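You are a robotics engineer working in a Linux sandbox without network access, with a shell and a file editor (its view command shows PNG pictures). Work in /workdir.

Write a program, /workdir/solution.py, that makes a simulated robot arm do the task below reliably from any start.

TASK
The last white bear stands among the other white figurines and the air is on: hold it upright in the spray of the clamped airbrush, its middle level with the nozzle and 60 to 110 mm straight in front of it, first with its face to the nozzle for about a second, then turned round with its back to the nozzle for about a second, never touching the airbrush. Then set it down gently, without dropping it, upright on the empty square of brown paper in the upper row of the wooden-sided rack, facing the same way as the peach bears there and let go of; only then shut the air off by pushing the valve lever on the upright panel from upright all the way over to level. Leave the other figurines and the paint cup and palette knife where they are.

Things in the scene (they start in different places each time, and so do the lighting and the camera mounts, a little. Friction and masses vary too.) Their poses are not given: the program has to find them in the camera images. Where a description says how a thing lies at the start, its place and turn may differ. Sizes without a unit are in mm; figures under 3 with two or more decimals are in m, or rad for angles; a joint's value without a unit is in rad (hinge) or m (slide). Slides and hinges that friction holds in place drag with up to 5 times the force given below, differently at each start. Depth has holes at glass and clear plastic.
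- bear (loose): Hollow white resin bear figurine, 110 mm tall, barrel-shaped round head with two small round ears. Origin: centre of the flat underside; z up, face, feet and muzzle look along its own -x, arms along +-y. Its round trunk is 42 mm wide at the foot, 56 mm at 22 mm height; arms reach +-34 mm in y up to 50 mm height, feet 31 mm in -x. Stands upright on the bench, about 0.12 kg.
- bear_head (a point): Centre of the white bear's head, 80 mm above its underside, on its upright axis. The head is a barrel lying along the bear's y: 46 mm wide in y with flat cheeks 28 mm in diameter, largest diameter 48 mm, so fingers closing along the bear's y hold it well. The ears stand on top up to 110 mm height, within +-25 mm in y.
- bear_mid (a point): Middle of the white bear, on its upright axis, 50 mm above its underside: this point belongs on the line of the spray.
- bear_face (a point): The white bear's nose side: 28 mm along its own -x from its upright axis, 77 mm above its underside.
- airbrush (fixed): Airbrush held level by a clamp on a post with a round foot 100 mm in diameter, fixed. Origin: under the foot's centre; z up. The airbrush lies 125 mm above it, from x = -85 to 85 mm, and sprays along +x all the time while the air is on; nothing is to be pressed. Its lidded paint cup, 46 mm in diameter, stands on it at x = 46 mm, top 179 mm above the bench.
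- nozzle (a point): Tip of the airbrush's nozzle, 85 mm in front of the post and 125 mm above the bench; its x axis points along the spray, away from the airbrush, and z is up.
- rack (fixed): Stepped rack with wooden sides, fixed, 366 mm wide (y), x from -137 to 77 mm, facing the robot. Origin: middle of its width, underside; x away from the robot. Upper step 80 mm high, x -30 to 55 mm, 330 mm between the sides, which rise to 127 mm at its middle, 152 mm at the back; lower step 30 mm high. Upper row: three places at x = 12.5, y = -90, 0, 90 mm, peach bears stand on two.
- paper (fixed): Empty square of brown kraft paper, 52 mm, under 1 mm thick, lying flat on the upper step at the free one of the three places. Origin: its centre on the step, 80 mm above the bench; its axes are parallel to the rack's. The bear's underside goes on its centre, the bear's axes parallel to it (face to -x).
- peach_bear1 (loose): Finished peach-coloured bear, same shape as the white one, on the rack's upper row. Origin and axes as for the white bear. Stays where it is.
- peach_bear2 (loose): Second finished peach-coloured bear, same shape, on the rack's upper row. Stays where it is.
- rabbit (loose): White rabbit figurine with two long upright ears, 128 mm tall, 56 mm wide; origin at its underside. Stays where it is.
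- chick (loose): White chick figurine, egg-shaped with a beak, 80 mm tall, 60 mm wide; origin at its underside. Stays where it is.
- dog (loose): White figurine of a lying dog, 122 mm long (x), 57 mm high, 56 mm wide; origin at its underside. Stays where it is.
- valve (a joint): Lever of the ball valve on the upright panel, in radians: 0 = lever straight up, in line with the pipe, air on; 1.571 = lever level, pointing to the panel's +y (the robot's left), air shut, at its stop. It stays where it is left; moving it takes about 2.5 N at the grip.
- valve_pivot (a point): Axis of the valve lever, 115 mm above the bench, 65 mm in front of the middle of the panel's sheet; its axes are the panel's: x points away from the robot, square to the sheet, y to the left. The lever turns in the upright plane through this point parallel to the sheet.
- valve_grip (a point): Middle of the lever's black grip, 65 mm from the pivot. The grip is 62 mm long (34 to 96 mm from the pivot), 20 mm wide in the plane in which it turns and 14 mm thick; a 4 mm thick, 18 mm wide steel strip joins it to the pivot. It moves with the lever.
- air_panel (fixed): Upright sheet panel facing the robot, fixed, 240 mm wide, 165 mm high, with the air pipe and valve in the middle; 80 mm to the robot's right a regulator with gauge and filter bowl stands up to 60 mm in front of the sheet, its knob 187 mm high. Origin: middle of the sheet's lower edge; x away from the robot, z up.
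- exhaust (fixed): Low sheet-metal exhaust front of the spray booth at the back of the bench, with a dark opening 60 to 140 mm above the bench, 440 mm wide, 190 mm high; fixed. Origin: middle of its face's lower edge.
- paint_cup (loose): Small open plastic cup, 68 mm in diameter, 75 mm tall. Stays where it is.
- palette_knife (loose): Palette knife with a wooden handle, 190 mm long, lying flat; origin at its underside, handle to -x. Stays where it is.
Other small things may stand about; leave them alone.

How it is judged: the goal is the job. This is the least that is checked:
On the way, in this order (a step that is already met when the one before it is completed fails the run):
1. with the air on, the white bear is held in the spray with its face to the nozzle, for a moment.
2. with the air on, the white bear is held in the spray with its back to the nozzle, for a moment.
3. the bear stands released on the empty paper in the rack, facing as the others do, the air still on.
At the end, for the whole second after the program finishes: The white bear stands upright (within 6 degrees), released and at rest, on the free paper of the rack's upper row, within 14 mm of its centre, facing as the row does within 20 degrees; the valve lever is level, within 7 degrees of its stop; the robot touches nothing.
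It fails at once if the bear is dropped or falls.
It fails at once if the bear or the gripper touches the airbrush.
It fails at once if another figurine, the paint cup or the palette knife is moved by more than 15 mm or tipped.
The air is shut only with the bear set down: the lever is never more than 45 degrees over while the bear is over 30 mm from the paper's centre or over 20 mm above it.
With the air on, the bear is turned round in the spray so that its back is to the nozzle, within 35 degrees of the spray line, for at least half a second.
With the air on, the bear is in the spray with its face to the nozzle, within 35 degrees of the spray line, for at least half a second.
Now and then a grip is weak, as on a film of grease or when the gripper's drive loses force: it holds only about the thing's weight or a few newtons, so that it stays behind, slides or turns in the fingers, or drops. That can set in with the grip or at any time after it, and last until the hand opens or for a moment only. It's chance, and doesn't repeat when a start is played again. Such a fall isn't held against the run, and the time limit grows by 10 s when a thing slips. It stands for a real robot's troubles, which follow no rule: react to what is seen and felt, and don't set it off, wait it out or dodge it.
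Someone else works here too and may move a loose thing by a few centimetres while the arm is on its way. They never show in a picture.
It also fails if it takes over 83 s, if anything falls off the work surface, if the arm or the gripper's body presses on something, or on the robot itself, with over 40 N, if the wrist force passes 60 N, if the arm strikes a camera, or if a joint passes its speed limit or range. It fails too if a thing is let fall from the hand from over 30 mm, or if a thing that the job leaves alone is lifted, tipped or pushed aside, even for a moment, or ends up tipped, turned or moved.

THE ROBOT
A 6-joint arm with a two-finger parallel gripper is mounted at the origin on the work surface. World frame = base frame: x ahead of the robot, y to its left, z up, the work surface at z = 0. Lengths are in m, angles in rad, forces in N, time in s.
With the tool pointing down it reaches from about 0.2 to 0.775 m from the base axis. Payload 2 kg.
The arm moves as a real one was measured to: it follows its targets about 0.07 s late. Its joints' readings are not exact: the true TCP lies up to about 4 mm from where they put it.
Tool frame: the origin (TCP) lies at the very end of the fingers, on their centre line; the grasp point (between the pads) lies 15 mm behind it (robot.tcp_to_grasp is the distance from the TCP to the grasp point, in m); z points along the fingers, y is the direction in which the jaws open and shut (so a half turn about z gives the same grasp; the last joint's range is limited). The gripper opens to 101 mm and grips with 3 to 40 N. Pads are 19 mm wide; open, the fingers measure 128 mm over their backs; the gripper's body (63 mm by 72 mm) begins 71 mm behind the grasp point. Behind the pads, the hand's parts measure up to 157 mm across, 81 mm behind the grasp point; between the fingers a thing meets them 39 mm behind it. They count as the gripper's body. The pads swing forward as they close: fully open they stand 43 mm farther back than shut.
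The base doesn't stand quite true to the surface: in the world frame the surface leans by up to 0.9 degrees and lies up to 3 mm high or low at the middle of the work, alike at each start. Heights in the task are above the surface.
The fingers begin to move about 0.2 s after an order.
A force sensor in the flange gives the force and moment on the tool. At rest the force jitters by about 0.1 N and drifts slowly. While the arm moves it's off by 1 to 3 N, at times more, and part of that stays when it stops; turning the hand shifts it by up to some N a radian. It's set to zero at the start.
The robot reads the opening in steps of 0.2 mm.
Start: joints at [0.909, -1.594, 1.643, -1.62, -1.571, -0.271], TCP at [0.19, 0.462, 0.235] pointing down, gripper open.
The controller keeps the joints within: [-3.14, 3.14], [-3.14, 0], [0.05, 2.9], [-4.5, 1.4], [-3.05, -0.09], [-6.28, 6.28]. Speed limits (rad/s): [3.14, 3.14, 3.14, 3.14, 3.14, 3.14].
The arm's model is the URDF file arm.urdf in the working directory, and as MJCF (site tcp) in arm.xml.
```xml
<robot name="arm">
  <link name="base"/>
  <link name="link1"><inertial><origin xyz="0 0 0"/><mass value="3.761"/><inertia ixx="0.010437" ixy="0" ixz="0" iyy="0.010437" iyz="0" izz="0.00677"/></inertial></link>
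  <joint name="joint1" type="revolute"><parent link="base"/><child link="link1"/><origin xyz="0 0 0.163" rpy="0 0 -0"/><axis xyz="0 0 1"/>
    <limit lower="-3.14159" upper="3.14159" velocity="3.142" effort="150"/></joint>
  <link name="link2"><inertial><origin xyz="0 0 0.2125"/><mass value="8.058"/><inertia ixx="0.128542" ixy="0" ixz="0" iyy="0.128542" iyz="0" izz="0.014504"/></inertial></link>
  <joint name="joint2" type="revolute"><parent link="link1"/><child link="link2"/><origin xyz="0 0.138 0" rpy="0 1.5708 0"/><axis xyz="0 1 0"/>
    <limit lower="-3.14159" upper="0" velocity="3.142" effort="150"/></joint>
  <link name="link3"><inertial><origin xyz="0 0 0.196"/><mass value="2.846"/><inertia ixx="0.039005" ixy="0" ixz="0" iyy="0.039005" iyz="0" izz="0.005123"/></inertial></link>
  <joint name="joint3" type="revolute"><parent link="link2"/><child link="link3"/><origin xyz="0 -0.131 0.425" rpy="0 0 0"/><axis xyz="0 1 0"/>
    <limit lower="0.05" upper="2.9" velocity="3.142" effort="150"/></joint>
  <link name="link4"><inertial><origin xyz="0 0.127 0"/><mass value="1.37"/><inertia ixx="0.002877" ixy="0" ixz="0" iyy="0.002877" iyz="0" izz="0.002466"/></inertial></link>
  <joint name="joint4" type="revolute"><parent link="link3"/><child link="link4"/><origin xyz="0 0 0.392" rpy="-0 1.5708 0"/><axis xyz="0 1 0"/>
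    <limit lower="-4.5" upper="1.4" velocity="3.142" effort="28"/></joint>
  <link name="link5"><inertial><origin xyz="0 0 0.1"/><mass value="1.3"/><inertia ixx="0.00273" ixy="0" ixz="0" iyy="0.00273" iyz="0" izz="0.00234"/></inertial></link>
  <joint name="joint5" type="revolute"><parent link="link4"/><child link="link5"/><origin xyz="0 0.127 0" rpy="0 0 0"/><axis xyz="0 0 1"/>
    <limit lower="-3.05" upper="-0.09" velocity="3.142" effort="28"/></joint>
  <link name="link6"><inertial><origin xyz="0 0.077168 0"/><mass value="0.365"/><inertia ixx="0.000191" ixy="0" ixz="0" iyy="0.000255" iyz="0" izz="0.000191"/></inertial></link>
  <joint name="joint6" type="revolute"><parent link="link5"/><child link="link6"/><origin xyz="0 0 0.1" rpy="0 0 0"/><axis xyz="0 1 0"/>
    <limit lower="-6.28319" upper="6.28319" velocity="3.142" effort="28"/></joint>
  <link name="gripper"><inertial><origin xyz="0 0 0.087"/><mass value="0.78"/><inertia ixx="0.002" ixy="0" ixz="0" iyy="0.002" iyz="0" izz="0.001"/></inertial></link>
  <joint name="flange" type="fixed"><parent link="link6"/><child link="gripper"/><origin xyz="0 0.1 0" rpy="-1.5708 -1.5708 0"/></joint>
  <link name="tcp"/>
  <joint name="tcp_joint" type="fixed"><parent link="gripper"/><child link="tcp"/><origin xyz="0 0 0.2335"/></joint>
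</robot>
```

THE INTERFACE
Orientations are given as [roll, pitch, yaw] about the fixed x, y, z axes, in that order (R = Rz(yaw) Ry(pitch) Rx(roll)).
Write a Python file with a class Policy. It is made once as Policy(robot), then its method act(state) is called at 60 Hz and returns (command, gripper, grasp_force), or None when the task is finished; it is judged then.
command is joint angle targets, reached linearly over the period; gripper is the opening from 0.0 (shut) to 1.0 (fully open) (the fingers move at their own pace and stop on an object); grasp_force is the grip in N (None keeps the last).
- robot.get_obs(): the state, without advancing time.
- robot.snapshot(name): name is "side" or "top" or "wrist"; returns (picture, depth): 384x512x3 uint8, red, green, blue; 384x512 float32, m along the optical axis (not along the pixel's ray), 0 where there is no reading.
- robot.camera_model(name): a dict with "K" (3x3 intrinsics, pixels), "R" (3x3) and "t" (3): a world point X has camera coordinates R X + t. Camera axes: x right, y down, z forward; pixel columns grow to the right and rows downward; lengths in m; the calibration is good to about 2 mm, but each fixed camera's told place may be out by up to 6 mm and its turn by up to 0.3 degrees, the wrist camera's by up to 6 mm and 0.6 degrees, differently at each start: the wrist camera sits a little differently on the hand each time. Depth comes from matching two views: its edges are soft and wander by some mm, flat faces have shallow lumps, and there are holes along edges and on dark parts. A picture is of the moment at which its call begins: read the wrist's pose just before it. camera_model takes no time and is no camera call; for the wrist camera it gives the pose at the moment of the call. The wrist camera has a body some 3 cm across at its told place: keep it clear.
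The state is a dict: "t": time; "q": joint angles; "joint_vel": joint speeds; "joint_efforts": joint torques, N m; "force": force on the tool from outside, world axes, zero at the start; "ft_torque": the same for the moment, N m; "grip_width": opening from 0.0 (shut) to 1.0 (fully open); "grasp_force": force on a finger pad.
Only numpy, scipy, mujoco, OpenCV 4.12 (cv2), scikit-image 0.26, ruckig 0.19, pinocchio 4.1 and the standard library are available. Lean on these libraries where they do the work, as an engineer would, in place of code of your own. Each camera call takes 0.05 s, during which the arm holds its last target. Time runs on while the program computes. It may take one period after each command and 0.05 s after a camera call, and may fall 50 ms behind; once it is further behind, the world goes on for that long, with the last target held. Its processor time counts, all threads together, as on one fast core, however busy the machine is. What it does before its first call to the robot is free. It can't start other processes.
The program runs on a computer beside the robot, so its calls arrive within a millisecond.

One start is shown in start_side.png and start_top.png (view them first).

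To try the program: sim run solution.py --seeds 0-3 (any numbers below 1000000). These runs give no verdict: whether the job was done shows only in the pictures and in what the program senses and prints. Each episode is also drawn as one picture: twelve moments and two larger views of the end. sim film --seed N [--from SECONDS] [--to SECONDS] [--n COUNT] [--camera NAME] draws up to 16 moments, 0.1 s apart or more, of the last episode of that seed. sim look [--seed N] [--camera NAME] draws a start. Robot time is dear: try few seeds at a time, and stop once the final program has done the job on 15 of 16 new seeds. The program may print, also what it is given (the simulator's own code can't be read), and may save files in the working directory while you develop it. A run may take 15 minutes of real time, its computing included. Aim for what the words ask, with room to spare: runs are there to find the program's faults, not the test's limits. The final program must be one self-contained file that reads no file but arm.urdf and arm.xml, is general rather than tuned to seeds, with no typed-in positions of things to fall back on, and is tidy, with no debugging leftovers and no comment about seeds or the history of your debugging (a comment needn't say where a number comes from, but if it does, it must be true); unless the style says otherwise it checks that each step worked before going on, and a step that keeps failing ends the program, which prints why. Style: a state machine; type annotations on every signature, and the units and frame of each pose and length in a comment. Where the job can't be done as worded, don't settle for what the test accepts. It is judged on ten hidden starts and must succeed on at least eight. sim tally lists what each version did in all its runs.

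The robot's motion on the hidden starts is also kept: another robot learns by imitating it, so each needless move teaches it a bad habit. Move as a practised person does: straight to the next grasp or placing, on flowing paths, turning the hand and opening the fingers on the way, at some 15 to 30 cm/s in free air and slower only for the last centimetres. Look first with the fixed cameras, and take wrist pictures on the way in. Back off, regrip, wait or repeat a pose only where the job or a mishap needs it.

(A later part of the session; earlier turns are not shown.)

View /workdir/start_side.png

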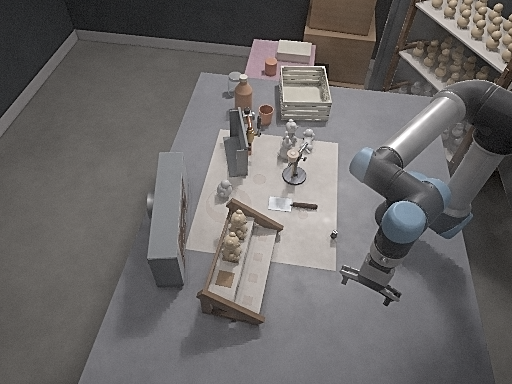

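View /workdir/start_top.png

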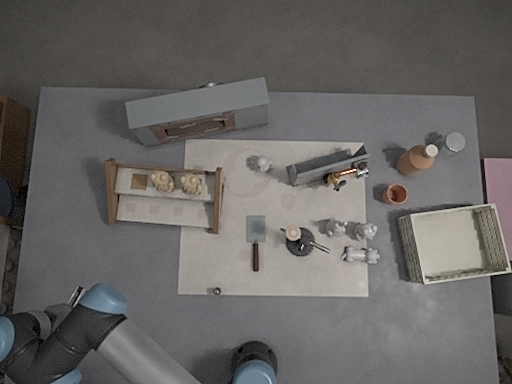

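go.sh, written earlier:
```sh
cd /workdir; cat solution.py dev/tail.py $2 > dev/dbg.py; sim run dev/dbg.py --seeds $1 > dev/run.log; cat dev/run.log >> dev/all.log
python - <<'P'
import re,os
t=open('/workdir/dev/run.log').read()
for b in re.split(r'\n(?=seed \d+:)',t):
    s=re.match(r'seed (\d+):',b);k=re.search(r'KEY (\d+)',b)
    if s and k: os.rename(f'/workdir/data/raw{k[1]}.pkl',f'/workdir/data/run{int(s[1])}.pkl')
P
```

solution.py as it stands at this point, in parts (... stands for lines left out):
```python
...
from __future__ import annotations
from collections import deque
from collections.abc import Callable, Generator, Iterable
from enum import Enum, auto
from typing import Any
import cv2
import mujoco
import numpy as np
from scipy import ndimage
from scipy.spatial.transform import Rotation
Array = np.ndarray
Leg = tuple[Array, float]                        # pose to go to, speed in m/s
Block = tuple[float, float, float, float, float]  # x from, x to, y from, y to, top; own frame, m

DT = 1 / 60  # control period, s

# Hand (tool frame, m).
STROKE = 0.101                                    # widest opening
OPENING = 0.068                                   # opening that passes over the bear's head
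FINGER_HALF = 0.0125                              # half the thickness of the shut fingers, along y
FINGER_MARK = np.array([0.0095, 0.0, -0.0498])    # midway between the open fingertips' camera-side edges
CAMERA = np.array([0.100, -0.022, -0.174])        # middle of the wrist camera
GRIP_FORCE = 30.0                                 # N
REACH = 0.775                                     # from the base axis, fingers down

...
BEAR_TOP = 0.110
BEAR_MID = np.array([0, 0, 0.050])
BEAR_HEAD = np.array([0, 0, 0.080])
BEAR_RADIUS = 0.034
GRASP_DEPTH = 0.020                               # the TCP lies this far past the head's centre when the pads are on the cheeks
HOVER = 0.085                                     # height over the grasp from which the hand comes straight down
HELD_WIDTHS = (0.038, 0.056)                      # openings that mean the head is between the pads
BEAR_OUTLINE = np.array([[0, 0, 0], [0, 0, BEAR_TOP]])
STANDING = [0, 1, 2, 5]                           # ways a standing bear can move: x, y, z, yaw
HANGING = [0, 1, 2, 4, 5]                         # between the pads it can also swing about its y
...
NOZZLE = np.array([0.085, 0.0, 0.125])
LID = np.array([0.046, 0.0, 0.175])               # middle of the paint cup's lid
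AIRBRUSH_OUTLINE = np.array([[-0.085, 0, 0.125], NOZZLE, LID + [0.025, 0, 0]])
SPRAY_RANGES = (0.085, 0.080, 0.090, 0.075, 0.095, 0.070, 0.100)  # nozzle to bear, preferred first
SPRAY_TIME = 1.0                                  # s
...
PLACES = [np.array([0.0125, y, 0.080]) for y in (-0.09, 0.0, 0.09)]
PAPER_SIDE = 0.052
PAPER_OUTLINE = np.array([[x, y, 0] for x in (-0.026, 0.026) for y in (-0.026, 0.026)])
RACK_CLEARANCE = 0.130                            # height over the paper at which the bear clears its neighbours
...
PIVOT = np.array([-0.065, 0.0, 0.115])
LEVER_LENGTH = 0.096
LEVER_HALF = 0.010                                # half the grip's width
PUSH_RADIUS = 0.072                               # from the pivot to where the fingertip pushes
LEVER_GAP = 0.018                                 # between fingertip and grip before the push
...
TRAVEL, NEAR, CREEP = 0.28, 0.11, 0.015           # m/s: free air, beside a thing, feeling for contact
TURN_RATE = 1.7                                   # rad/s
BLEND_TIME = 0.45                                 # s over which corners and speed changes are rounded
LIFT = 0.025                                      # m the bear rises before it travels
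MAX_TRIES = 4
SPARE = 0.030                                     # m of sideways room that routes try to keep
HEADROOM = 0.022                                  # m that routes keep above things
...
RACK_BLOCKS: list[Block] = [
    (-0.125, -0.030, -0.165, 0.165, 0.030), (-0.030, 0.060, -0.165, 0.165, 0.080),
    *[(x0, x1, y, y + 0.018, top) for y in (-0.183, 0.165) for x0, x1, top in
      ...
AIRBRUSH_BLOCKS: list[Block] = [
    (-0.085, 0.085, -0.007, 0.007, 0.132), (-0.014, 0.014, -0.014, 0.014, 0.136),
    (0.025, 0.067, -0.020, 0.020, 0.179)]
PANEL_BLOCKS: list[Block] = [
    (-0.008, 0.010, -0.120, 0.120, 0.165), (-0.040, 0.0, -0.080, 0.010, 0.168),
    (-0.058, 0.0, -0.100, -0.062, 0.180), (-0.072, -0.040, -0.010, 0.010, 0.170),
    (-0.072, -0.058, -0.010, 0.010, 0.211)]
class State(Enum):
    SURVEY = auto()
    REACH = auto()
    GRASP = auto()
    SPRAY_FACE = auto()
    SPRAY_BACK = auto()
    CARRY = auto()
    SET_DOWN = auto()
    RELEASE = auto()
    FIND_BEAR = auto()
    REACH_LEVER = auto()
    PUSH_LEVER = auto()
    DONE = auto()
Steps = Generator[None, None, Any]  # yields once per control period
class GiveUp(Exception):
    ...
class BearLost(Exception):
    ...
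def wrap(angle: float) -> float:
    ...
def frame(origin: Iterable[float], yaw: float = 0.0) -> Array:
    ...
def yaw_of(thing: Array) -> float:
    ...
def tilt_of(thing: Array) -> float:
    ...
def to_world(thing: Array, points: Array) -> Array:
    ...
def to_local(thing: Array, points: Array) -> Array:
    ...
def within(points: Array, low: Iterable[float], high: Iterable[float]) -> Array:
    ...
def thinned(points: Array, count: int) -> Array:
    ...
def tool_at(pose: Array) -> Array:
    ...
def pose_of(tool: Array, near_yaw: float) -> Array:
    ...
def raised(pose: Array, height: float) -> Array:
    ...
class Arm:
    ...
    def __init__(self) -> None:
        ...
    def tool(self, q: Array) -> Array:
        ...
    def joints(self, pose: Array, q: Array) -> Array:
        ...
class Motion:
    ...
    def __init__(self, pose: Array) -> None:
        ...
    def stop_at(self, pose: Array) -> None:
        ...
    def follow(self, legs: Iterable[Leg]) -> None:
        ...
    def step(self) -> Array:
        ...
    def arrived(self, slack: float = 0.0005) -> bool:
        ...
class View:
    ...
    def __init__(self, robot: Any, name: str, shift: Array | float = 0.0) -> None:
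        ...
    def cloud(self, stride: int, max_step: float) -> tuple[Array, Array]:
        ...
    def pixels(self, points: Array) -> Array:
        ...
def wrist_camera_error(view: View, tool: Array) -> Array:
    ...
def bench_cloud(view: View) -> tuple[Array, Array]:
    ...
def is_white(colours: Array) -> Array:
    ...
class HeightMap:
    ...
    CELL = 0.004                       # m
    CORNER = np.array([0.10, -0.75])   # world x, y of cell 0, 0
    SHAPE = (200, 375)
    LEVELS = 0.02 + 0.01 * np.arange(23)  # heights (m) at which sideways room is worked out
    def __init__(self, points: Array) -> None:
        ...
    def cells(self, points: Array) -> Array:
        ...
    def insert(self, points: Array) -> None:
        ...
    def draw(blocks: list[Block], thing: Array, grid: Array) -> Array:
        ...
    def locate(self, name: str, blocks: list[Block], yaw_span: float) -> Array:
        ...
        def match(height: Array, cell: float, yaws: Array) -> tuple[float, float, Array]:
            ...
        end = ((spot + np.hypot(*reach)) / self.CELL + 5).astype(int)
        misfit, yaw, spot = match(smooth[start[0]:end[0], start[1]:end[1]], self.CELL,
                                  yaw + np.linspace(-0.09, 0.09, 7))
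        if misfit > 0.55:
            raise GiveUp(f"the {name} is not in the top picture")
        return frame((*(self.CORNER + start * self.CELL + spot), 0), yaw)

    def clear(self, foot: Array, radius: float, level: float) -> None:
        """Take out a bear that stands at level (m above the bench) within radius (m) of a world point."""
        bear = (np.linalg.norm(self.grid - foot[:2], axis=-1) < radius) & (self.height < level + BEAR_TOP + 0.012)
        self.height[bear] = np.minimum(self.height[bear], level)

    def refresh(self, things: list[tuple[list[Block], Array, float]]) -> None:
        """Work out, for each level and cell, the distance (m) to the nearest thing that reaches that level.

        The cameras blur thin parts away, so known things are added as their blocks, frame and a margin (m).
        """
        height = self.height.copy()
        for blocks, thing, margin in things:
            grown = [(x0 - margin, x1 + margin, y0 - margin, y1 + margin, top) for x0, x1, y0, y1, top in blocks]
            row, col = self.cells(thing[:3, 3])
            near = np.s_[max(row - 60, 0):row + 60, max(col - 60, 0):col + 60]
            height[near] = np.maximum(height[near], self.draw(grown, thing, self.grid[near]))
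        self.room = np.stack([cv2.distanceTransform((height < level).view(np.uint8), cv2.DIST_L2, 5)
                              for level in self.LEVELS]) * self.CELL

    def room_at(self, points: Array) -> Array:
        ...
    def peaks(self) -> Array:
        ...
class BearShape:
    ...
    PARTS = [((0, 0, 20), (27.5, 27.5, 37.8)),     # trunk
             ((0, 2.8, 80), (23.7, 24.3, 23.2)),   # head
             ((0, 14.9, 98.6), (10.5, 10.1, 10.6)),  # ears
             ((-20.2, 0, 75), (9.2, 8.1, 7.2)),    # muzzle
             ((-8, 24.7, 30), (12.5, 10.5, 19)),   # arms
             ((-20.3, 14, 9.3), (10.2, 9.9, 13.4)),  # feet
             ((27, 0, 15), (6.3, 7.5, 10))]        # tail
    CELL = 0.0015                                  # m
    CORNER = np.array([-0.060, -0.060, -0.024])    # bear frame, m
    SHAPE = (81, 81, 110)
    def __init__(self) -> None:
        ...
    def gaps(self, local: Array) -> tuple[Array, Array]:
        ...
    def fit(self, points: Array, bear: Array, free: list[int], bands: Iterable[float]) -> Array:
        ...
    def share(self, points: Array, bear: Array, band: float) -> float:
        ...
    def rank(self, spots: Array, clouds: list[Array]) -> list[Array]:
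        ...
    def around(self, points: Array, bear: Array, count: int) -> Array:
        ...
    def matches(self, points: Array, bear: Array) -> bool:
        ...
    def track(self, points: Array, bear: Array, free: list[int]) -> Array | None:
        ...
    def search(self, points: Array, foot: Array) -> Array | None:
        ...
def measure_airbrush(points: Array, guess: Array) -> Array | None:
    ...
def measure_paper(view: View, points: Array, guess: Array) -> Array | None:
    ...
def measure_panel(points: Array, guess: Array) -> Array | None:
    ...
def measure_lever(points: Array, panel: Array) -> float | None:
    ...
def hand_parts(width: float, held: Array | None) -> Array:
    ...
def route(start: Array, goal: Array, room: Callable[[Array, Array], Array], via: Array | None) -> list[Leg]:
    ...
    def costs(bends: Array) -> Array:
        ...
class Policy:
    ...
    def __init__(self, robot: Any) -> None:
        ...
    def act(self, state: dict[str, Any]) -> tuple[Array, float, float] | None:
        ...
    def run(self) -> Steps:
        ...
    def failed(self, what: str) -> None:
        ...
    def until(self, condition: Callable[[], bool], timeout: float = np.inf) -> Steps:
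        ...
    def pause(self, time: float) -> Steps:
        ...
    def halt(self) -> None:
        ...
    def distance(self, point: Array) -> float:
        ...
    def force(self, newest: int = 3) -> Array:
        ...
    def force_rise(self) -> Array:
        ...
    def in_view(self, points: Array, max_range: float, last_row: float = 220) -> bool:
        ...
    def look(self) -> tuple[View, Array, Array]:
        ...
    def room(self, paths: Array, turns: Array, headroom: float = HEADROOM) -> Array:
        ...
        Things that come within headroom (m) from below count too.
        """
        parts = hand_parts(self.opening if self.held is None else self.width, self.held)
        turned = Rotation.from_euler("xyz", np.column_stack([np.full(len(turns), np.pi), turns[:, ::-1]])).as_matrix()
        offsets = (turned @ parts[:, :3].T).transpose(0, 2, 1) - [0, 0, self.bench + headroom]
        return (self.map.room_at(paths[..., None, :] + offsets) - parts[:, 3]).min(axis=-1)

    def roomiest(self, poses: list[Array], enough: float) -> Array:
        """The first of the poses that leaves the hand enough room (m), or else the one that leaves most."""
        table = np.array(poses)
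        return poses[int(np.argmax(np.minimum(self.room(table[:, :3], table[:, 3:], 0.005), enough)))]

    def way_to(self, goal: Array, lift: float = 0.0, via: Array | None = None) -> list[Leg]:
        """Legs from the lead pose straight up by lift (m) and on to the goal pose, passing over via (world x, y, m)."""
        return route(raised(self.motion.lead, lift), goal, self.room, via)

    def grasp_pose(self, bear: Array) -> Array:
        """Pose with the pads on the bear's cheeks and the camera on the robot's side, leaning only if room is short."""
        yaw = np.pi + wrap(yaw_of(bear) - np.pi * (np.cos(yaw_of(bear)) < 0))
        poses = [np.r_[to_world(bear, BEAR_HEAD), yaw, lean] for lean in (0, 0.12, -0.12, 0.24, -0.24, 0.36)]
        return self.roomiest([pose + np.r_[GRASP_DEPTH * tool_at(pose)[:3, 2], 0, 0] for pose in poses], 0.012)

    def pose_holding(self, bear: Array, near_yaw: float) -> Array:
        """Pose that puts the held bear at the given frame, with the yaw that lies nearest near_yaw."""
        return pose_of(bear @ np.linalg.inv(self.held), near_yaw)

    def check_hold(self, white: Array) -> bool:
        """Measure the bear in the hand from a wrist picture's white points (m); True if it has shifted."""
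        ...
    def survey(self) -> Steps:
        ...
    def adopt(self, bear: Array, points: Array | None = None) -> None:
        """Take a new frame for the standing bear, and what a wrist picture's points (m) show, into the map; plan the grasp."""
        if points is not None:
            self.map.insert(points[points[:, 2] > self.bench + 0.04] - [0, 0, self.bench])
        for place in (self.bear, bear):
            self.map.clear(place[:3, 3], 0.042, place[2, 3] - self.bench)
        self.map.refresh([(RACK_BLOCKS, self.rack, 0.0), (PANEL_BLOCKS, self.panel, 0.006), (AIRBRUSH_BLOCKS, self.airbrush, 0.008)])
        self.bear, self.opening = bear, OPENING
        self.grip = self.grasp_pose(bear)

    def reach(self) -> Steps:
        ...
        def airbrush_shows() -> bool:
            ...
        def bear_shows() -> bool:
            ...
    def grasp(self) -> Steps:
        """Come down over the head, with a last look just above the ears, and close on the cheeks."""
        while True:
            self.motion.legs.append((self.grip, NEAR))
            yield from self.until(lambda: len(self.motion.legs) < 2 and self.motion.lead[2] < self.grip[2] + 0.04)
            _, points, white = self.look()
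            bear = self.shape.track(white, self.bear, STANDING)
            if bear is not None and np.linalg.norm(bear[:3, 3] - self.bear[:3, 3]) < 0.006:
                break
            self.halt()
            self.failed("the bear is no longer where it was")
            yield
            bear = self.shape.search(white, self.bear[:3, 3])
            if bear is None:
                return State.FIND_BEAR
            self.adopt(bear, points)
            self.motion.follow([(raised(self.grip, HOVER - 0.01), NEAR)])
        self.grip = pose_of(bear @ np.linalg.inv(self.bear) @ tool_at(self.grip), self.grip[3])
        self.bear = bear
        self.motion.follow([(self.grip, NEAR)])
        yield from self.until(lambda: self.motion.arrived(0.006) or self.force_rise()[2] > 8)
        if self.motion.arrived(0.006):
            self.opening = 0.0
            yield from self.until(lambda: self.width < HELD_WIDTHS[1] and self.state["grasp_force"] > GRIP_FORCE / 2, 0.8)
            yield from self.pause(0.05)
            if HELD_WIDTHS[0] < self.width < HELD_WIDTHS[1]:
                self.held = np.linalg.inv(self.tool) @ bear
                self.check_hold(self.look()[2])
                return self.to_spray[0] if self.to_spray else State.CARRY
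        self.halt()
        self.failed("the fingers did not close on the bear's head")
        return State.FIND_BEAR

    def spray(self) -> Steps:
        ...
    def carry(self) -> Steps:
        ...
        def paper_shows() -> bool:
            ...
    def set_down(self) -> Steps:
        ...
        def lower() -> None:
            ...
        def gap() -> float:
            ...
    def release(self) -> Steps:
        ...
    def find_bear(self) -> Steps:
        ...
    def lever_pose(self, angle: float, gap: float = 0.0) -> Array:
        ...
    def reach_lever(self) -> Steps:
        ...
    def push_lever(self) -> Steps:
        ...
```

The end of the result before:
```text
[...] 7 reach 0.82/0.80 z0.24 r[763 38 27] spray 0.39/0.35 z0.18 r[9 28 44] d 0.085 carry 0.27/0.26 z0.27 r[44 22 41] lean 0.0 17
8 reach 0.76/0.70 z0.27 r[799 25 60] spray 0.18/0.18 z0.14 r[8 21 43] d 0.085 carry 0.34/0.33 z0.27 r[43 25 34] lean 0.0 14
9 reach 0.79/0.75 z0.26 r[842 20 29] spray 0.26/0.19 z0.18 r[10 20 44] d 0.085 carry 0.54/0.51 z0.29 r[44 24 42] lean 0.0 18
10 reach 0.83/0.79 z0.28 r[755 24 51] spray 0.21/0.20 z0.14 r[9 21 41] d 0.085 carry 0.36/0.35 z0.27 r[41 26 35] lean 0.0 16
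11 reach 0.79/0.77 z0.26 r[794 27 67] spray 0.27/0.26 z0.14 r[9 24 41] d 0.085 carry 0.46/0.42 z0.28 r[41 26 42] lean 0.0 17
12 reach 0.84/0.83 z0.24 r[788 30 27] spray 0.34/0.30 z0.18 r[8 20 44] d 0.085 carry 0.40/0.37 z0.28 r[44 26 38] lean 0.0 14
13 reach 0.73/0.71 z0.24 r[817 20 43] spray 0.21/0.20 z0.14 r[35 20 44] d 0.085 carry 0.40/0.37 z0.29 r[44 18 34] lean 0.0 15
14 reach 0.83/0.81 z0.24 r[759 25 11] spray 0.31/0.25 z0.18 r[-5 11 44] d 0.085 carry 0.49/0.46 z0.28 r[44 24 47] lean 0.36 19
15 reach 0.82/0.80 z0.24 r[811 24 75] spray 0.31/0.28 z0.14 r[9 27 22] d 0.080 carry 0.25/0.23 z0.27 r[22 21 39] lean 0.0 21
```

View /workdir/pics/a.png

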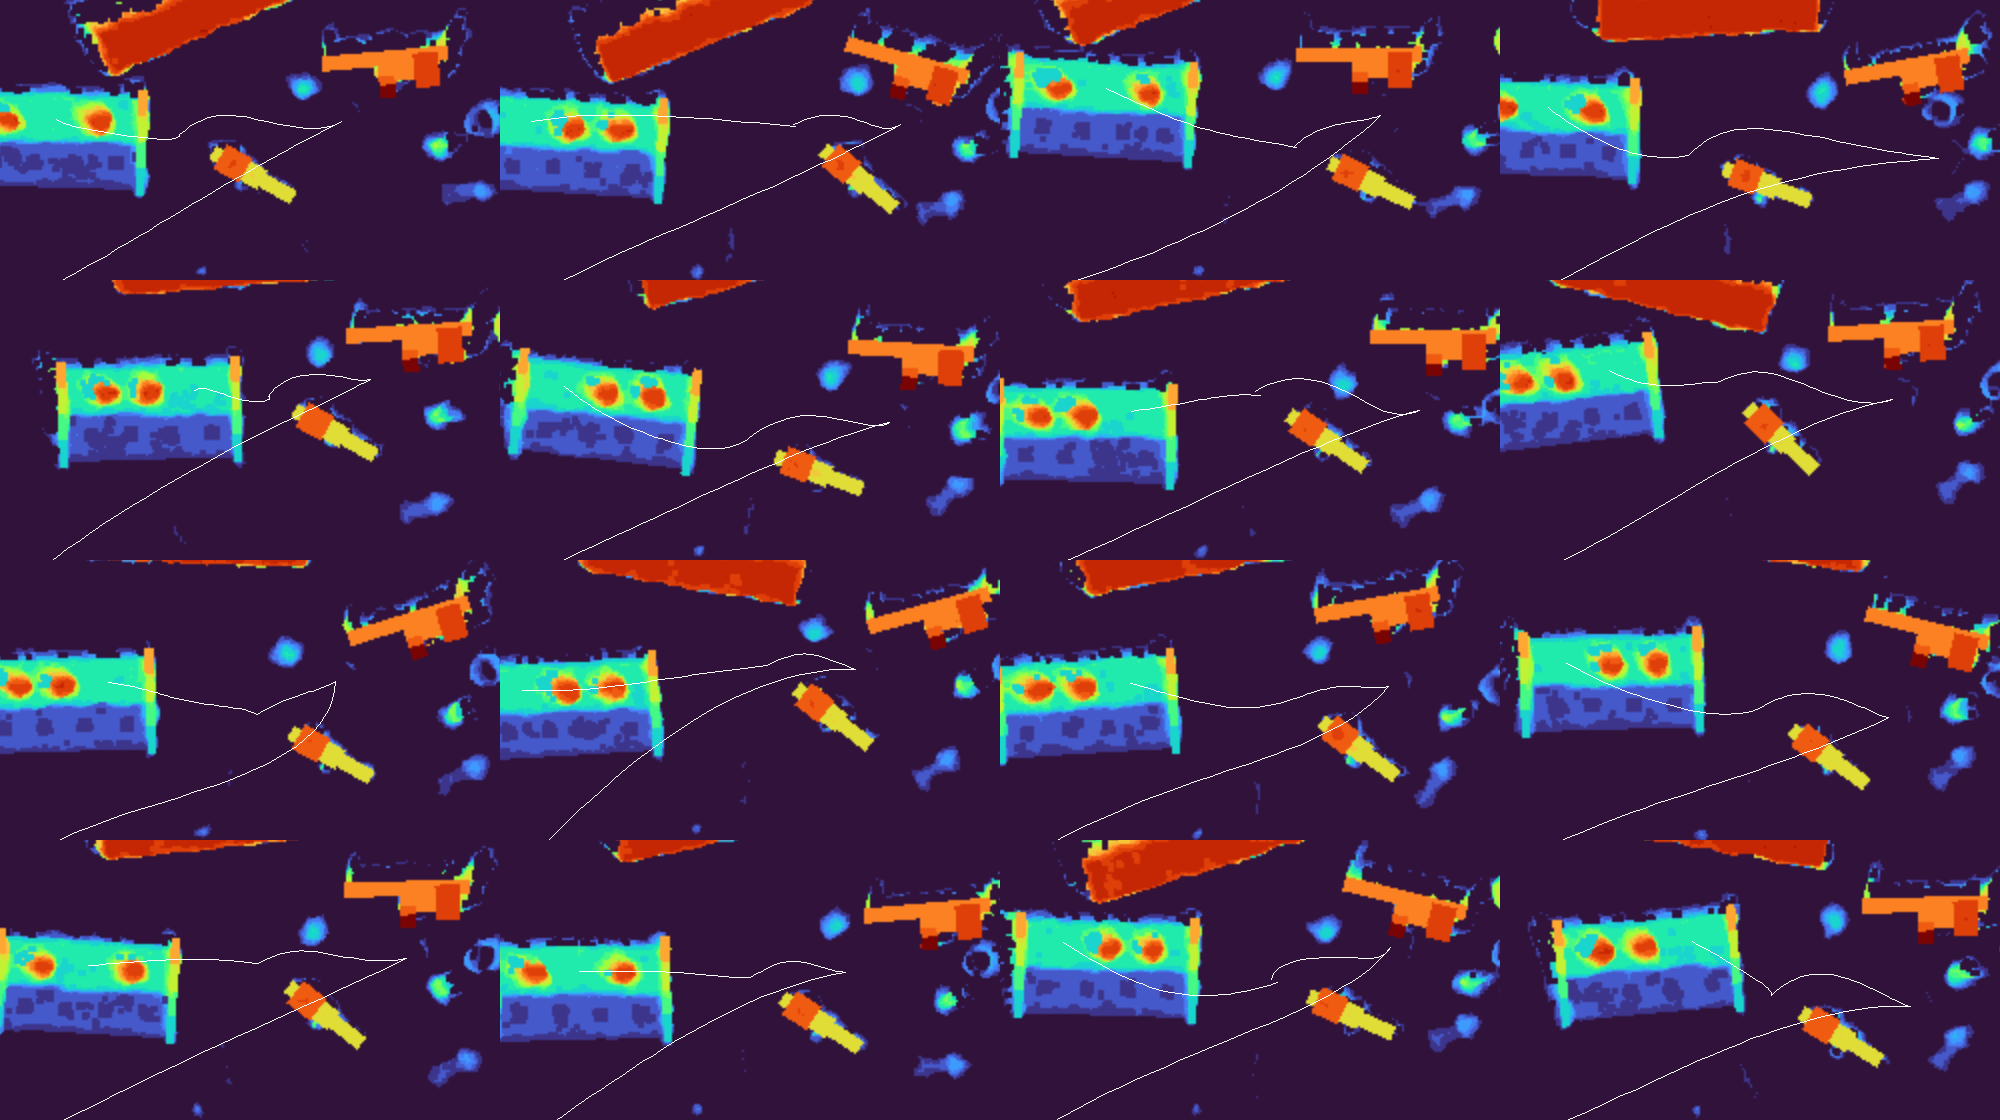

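```bash
cd /workdir; python - <<'E'
exec(open('dev/ed.py').read())
cut("    def clear(","    def refresh(",'''    def clear(self, foot: Array, level: float) -> None:
        """Take out a bear, and the blur round it, that stands at a world point and level (m above the bench)."""
        away, above = np.linalg.norm(self.grid - foot[:2], axis=-1), self.height - level
        bear = (away < 0.042) & (above < BEAR_TOP + 0.012) | (away < 0.056) & (above < 0.04)
        self.height[bear] = np.minimum(self.height[bear], level)

''')
rep("place[:3, 3], 0.042, place","place[:3, 3], place")
cut("    def roomiest(","    def way_to(","")
cut("        poses = [np.r_[to_world(bear, BEAR_HEAD)","    def pose_holding(",'''        poses = np.array([[*to_world(bear, BEAR_HEAD), yaw, lean] for lean in (0, 0.12, -0.12, 0.24, -0.24, 0.36)])
        poses[:, :3] += [GRASP_DEPTH * tool_at(pose)[:3, 2] for pose in poses]
        room = np.minimum(self.room(poses[:, :3], poses[:, 3:], 0.005), 0.012)
        return poses[np.argmax(room - 0.012 * np.abs(poses[:, 4]))]

''')
rep("OPENING = 0.068","OPENING = 0.065")
rep("self.bear[:3, 3]) < 0.006:","self.bear[:3, 3]) < 0.005:")
done()
E
bash dev/go.sh 6-13; grep -v -e 'match True' -e route -e ' w ' dev/run.log
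```

```text
seed 6: ran (23.34 s, 0.26 s of it while the program computed)
  peaks (forces smoothed over 0.04 s; joint_speed as a share of its limit): {'wrist_N': 17.17, 'joint_speed': 0.54}
  printed:
        measure_airbrush None guess [ 456.  -126.     0.    53.8    0. ]
    3.7 s: the airbrush is not seen.
        measure_airbrush [ 454.  -120.2    7.4   56.     0. ] guess [ 456.  -126.     0.    53.8    0. ]
        measure_paper [506.2 267.8  84.   -1.7   0. ] guess [509.8 271.7  80.   -1.7   0. ]
        measure_panel [ 659.1 -328.4    8.7   -0.3    0. ] guess [ 664.  -338.     7.4    0.     0. ]
        measure_lever 1.5679516072170903 guess [ 659.1 -328.4    8.7   -0.3    0. ]
    Done: the bear is sprayed and racked, and the air is off.
    KEY 702826
seed 7: ran (23.95 s, 0.17 s of it while the program computed)
  peaks (forces smoothed over 0.04 s; joint_speed as a share of its limit): {'wrist_N': 13.69, 'joint_speed': 0.54}
  printed:
        measure_airbrush [457.3 -33.5   7.9  48.    0. ] guess [460. -38.   0.  52.   0.]
    5.2 s: the bear slipped out of the fingers.
        measure_paper [592.3 303.1  86.1   5.4   0. ] guess [599.2 306.1  80.    6.9   0. ]
        measure_panel [ 669.8 -242.6    8.5    2.2    0. ] guess [ 676.  -254.     7.9    5.2    0. ]
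        measure_lever 1.5605604018730912 guess [ 669.8 -242.6    8.5    2.2    0. ]
    Done: the bear is sprayed and racked, and the air is off.
    KEY 414960
seed 8: ran (20.99 s, 0.11 s of it while the program computed)
  peaks (forces smoothed over 0.04 s; joint_speed as a share of its limit): {'wrist_N': 13.55, 'joint_speed': 0.56}; upsets: ['bear was moved 16 mm at 3.1 s']
  printed:
        measure_airbrush [ 385.7 -121.1    7.    58.7    0. ] guess [ 388.  -134.     0.    62.4    0. ]
    3.8 s: the bear is no longer where it was.
        measure_paper [530.6 315.8  84.    1.7   0. ] guess [535.2 312.4  80.    1.7   0. ]
        measure_panel [ 654.6 -282.     7.6   17.6    0. ] guess [ 656.  -290.     7.    18.9    0. ]
        measure_lever 1.5608831614231358 guess [ 654.6 -282.     7.6   17.6    0. ]
    Done: the bear is sprayed and racked, and the air is off.
    KEY 554275
seed 9: ran (23.83 s, 0.1 s of it while the program computed)
  peaks (forces smoothed over 0.04 s; joint_speed as a share of its limit): {'wrist_N': 15.53, 'joint_speed': 0.54}; upsets: ['bear was moved 22 mm at 3.1 s']
  printed:
        measure_airbrush None guess [ 464.  -138.     0.    48.6    0. ]
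    3.4 s: the airbrush is not seen.
        measure_airbrush [ 457.6 -138.6    8.5   50.7    0. ] guess [ 464.  -138.     0.    48.6    0. ]
        measure_paper [506.4 478.8  84.8   3.4   0. ] guess [519.1 484.6  80.    3.4   0. ]
        measure_panel [ 663.  -324.8    8.2   13.1    0. ] guess [ 672.  -330.     8.5   13.8    0. ]
        measure_lever 1.5609374675172671 guess [ 663.  -324.8    8.2   13.1    0. ]
    Done: the bear is sprayed and racked, and the air is off.
    KEY 003570
seed 10: ran (20.66 s, 0.34 s of it while the program computed)
  peaks (forces smoothed over 0.04 s; joint_speed as a share of its limit): {'wrist_N': 16.16, 'joint_speed': 0.54}
  printed:
        measure_airbrush [ 399.  -181.8    8.    54.1    0. ] guess [ 400.  -186.     0.    55.5    0. ]
        match False [ 523.1 -249.6    8.9   -9.4    0. ] 782 0.94
        measure_paper [531.6 264.8  83.4   3.4   0. ] guess [533.9 268.9  80.    3.4   0. ]
        measure_panel [ 684.3 -225.4    8.5    8.3    0. ] guess [ 688.  -226.     8.     8.6    0. ]
        measure_lever 1.5862436237175077 guess [ 684.3 -225.4    8.5    8.3    0. ]
    Done: the bear is sprayed and racked, and the air is off.
    KEY 667463
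seed 11: ran (21.21 s, 0.14 s of it while the program computed)
  peaks (forces smoothed over 0.04 s; joint_speed as a share of its limit): {'wrist_N': 13.36, 'joint_speed': 0.54}
  printed:
        measure_airbrush [ 389.2 -128.1    6.7   52.6    0. ] guess [ 384.  -134.     0.    53.8    0. ]
        measure_paper [577.8 396.   84.1   1.7   0. ] guess [573.8 396.3  80.    1.7   0. ]
        measure_panel [ 641.3 -321.4    6.4  -14.9    0. ] guess [ 640.  -330.     6.7  -15.5    0. ]
        measure_lever 1.545140979862846 guess [ 641.3 -321.4    6.4  -14.9    0. ]
    Done: the bear is sprayed and racked, and the air is off.
    KEY 899794
seed 12: ran (21.37 s, 0.12 s of it while the program computed)
  peaks (forces smoothed over 0.04 s; joint_speed as a share of its limit): {'wrist_N': 13.89, 'joint_speed': 0.54}
  printed:
        measure_airbrush [ 426.4 -119.2    7.4   47.9    0. ] guess [ 428.  -118.     0.    48.6    0. ]
        measure_paper [519.8 350.   83.4  -3.4   0. ] guess [524.5 353.3  80.   -3.4   0. ]
        measure_panel [ 674.8 -285.2    8.1    1.2    0. ] guess [ 680.  -286.     7.4    1.7    0. ]
        measure_lever 1.5702941759700177 guess [ 674.8 -285.2    8.1    1.2    0. ]
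    Done: the bear is sprayed and racked, and the air is off.
    KEY 538872
seed 13: ran (22.35 s, 0.1 s of it while the program computed)
  peaks (forces smoothed over 0.04 s; joint_speed as a share of its limit): {'wrist_N': 11.78, 'joint_speed': 0.54}; upsets: ['bear was moved 32 mm at 2.5 s']
  printed:
        measure_airbrush None guess [ 412.  -114.     0.    57.2    0. ]
    3.2 s: the airbrush is not seen.
        measure_airbrush [ 404.3 -115.4    8.4   56.     0. ] guess [ 412.  -114.     0.    57.2    0. ]
        measure_paper [504.9 367.5  85.6  -1.7   0. ] guess [516.5 369.6  80.   -1.7   0. ]
        measure_panel [ 624.6 -318.2    6.9    4.6    0. ] guess [ 636.  -330.     8.4    6.9    0. ]
        measure_lever 1.5380406531061717 guess [ 624.6 -318.2    6.9    4.6    0. ]
    Done: the bear is sprayed and racked, and the air is off.
    KEY 540968
seed 6 drawn, picture: /workdir/pics/film_36_6.png
seed 7 drawn, picture: /workdir/pics/film_36_7.png
seed 8 drawn, picture: /workdir/pics/film_36_8.png
seed 9 drawn, picture: /workdir/pics/film_36_9.png
seed 10 drawn, picture: /workdir/pics/film_36_10.png
seed 11 drawn, picture: /workdir/pics/film_36_11.png
seed 12 drawn, picture: /workdir/pics/film_36_12.png
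seed 13 drawn, picture: /workdir/pics/film_36_13.png
8 run
```

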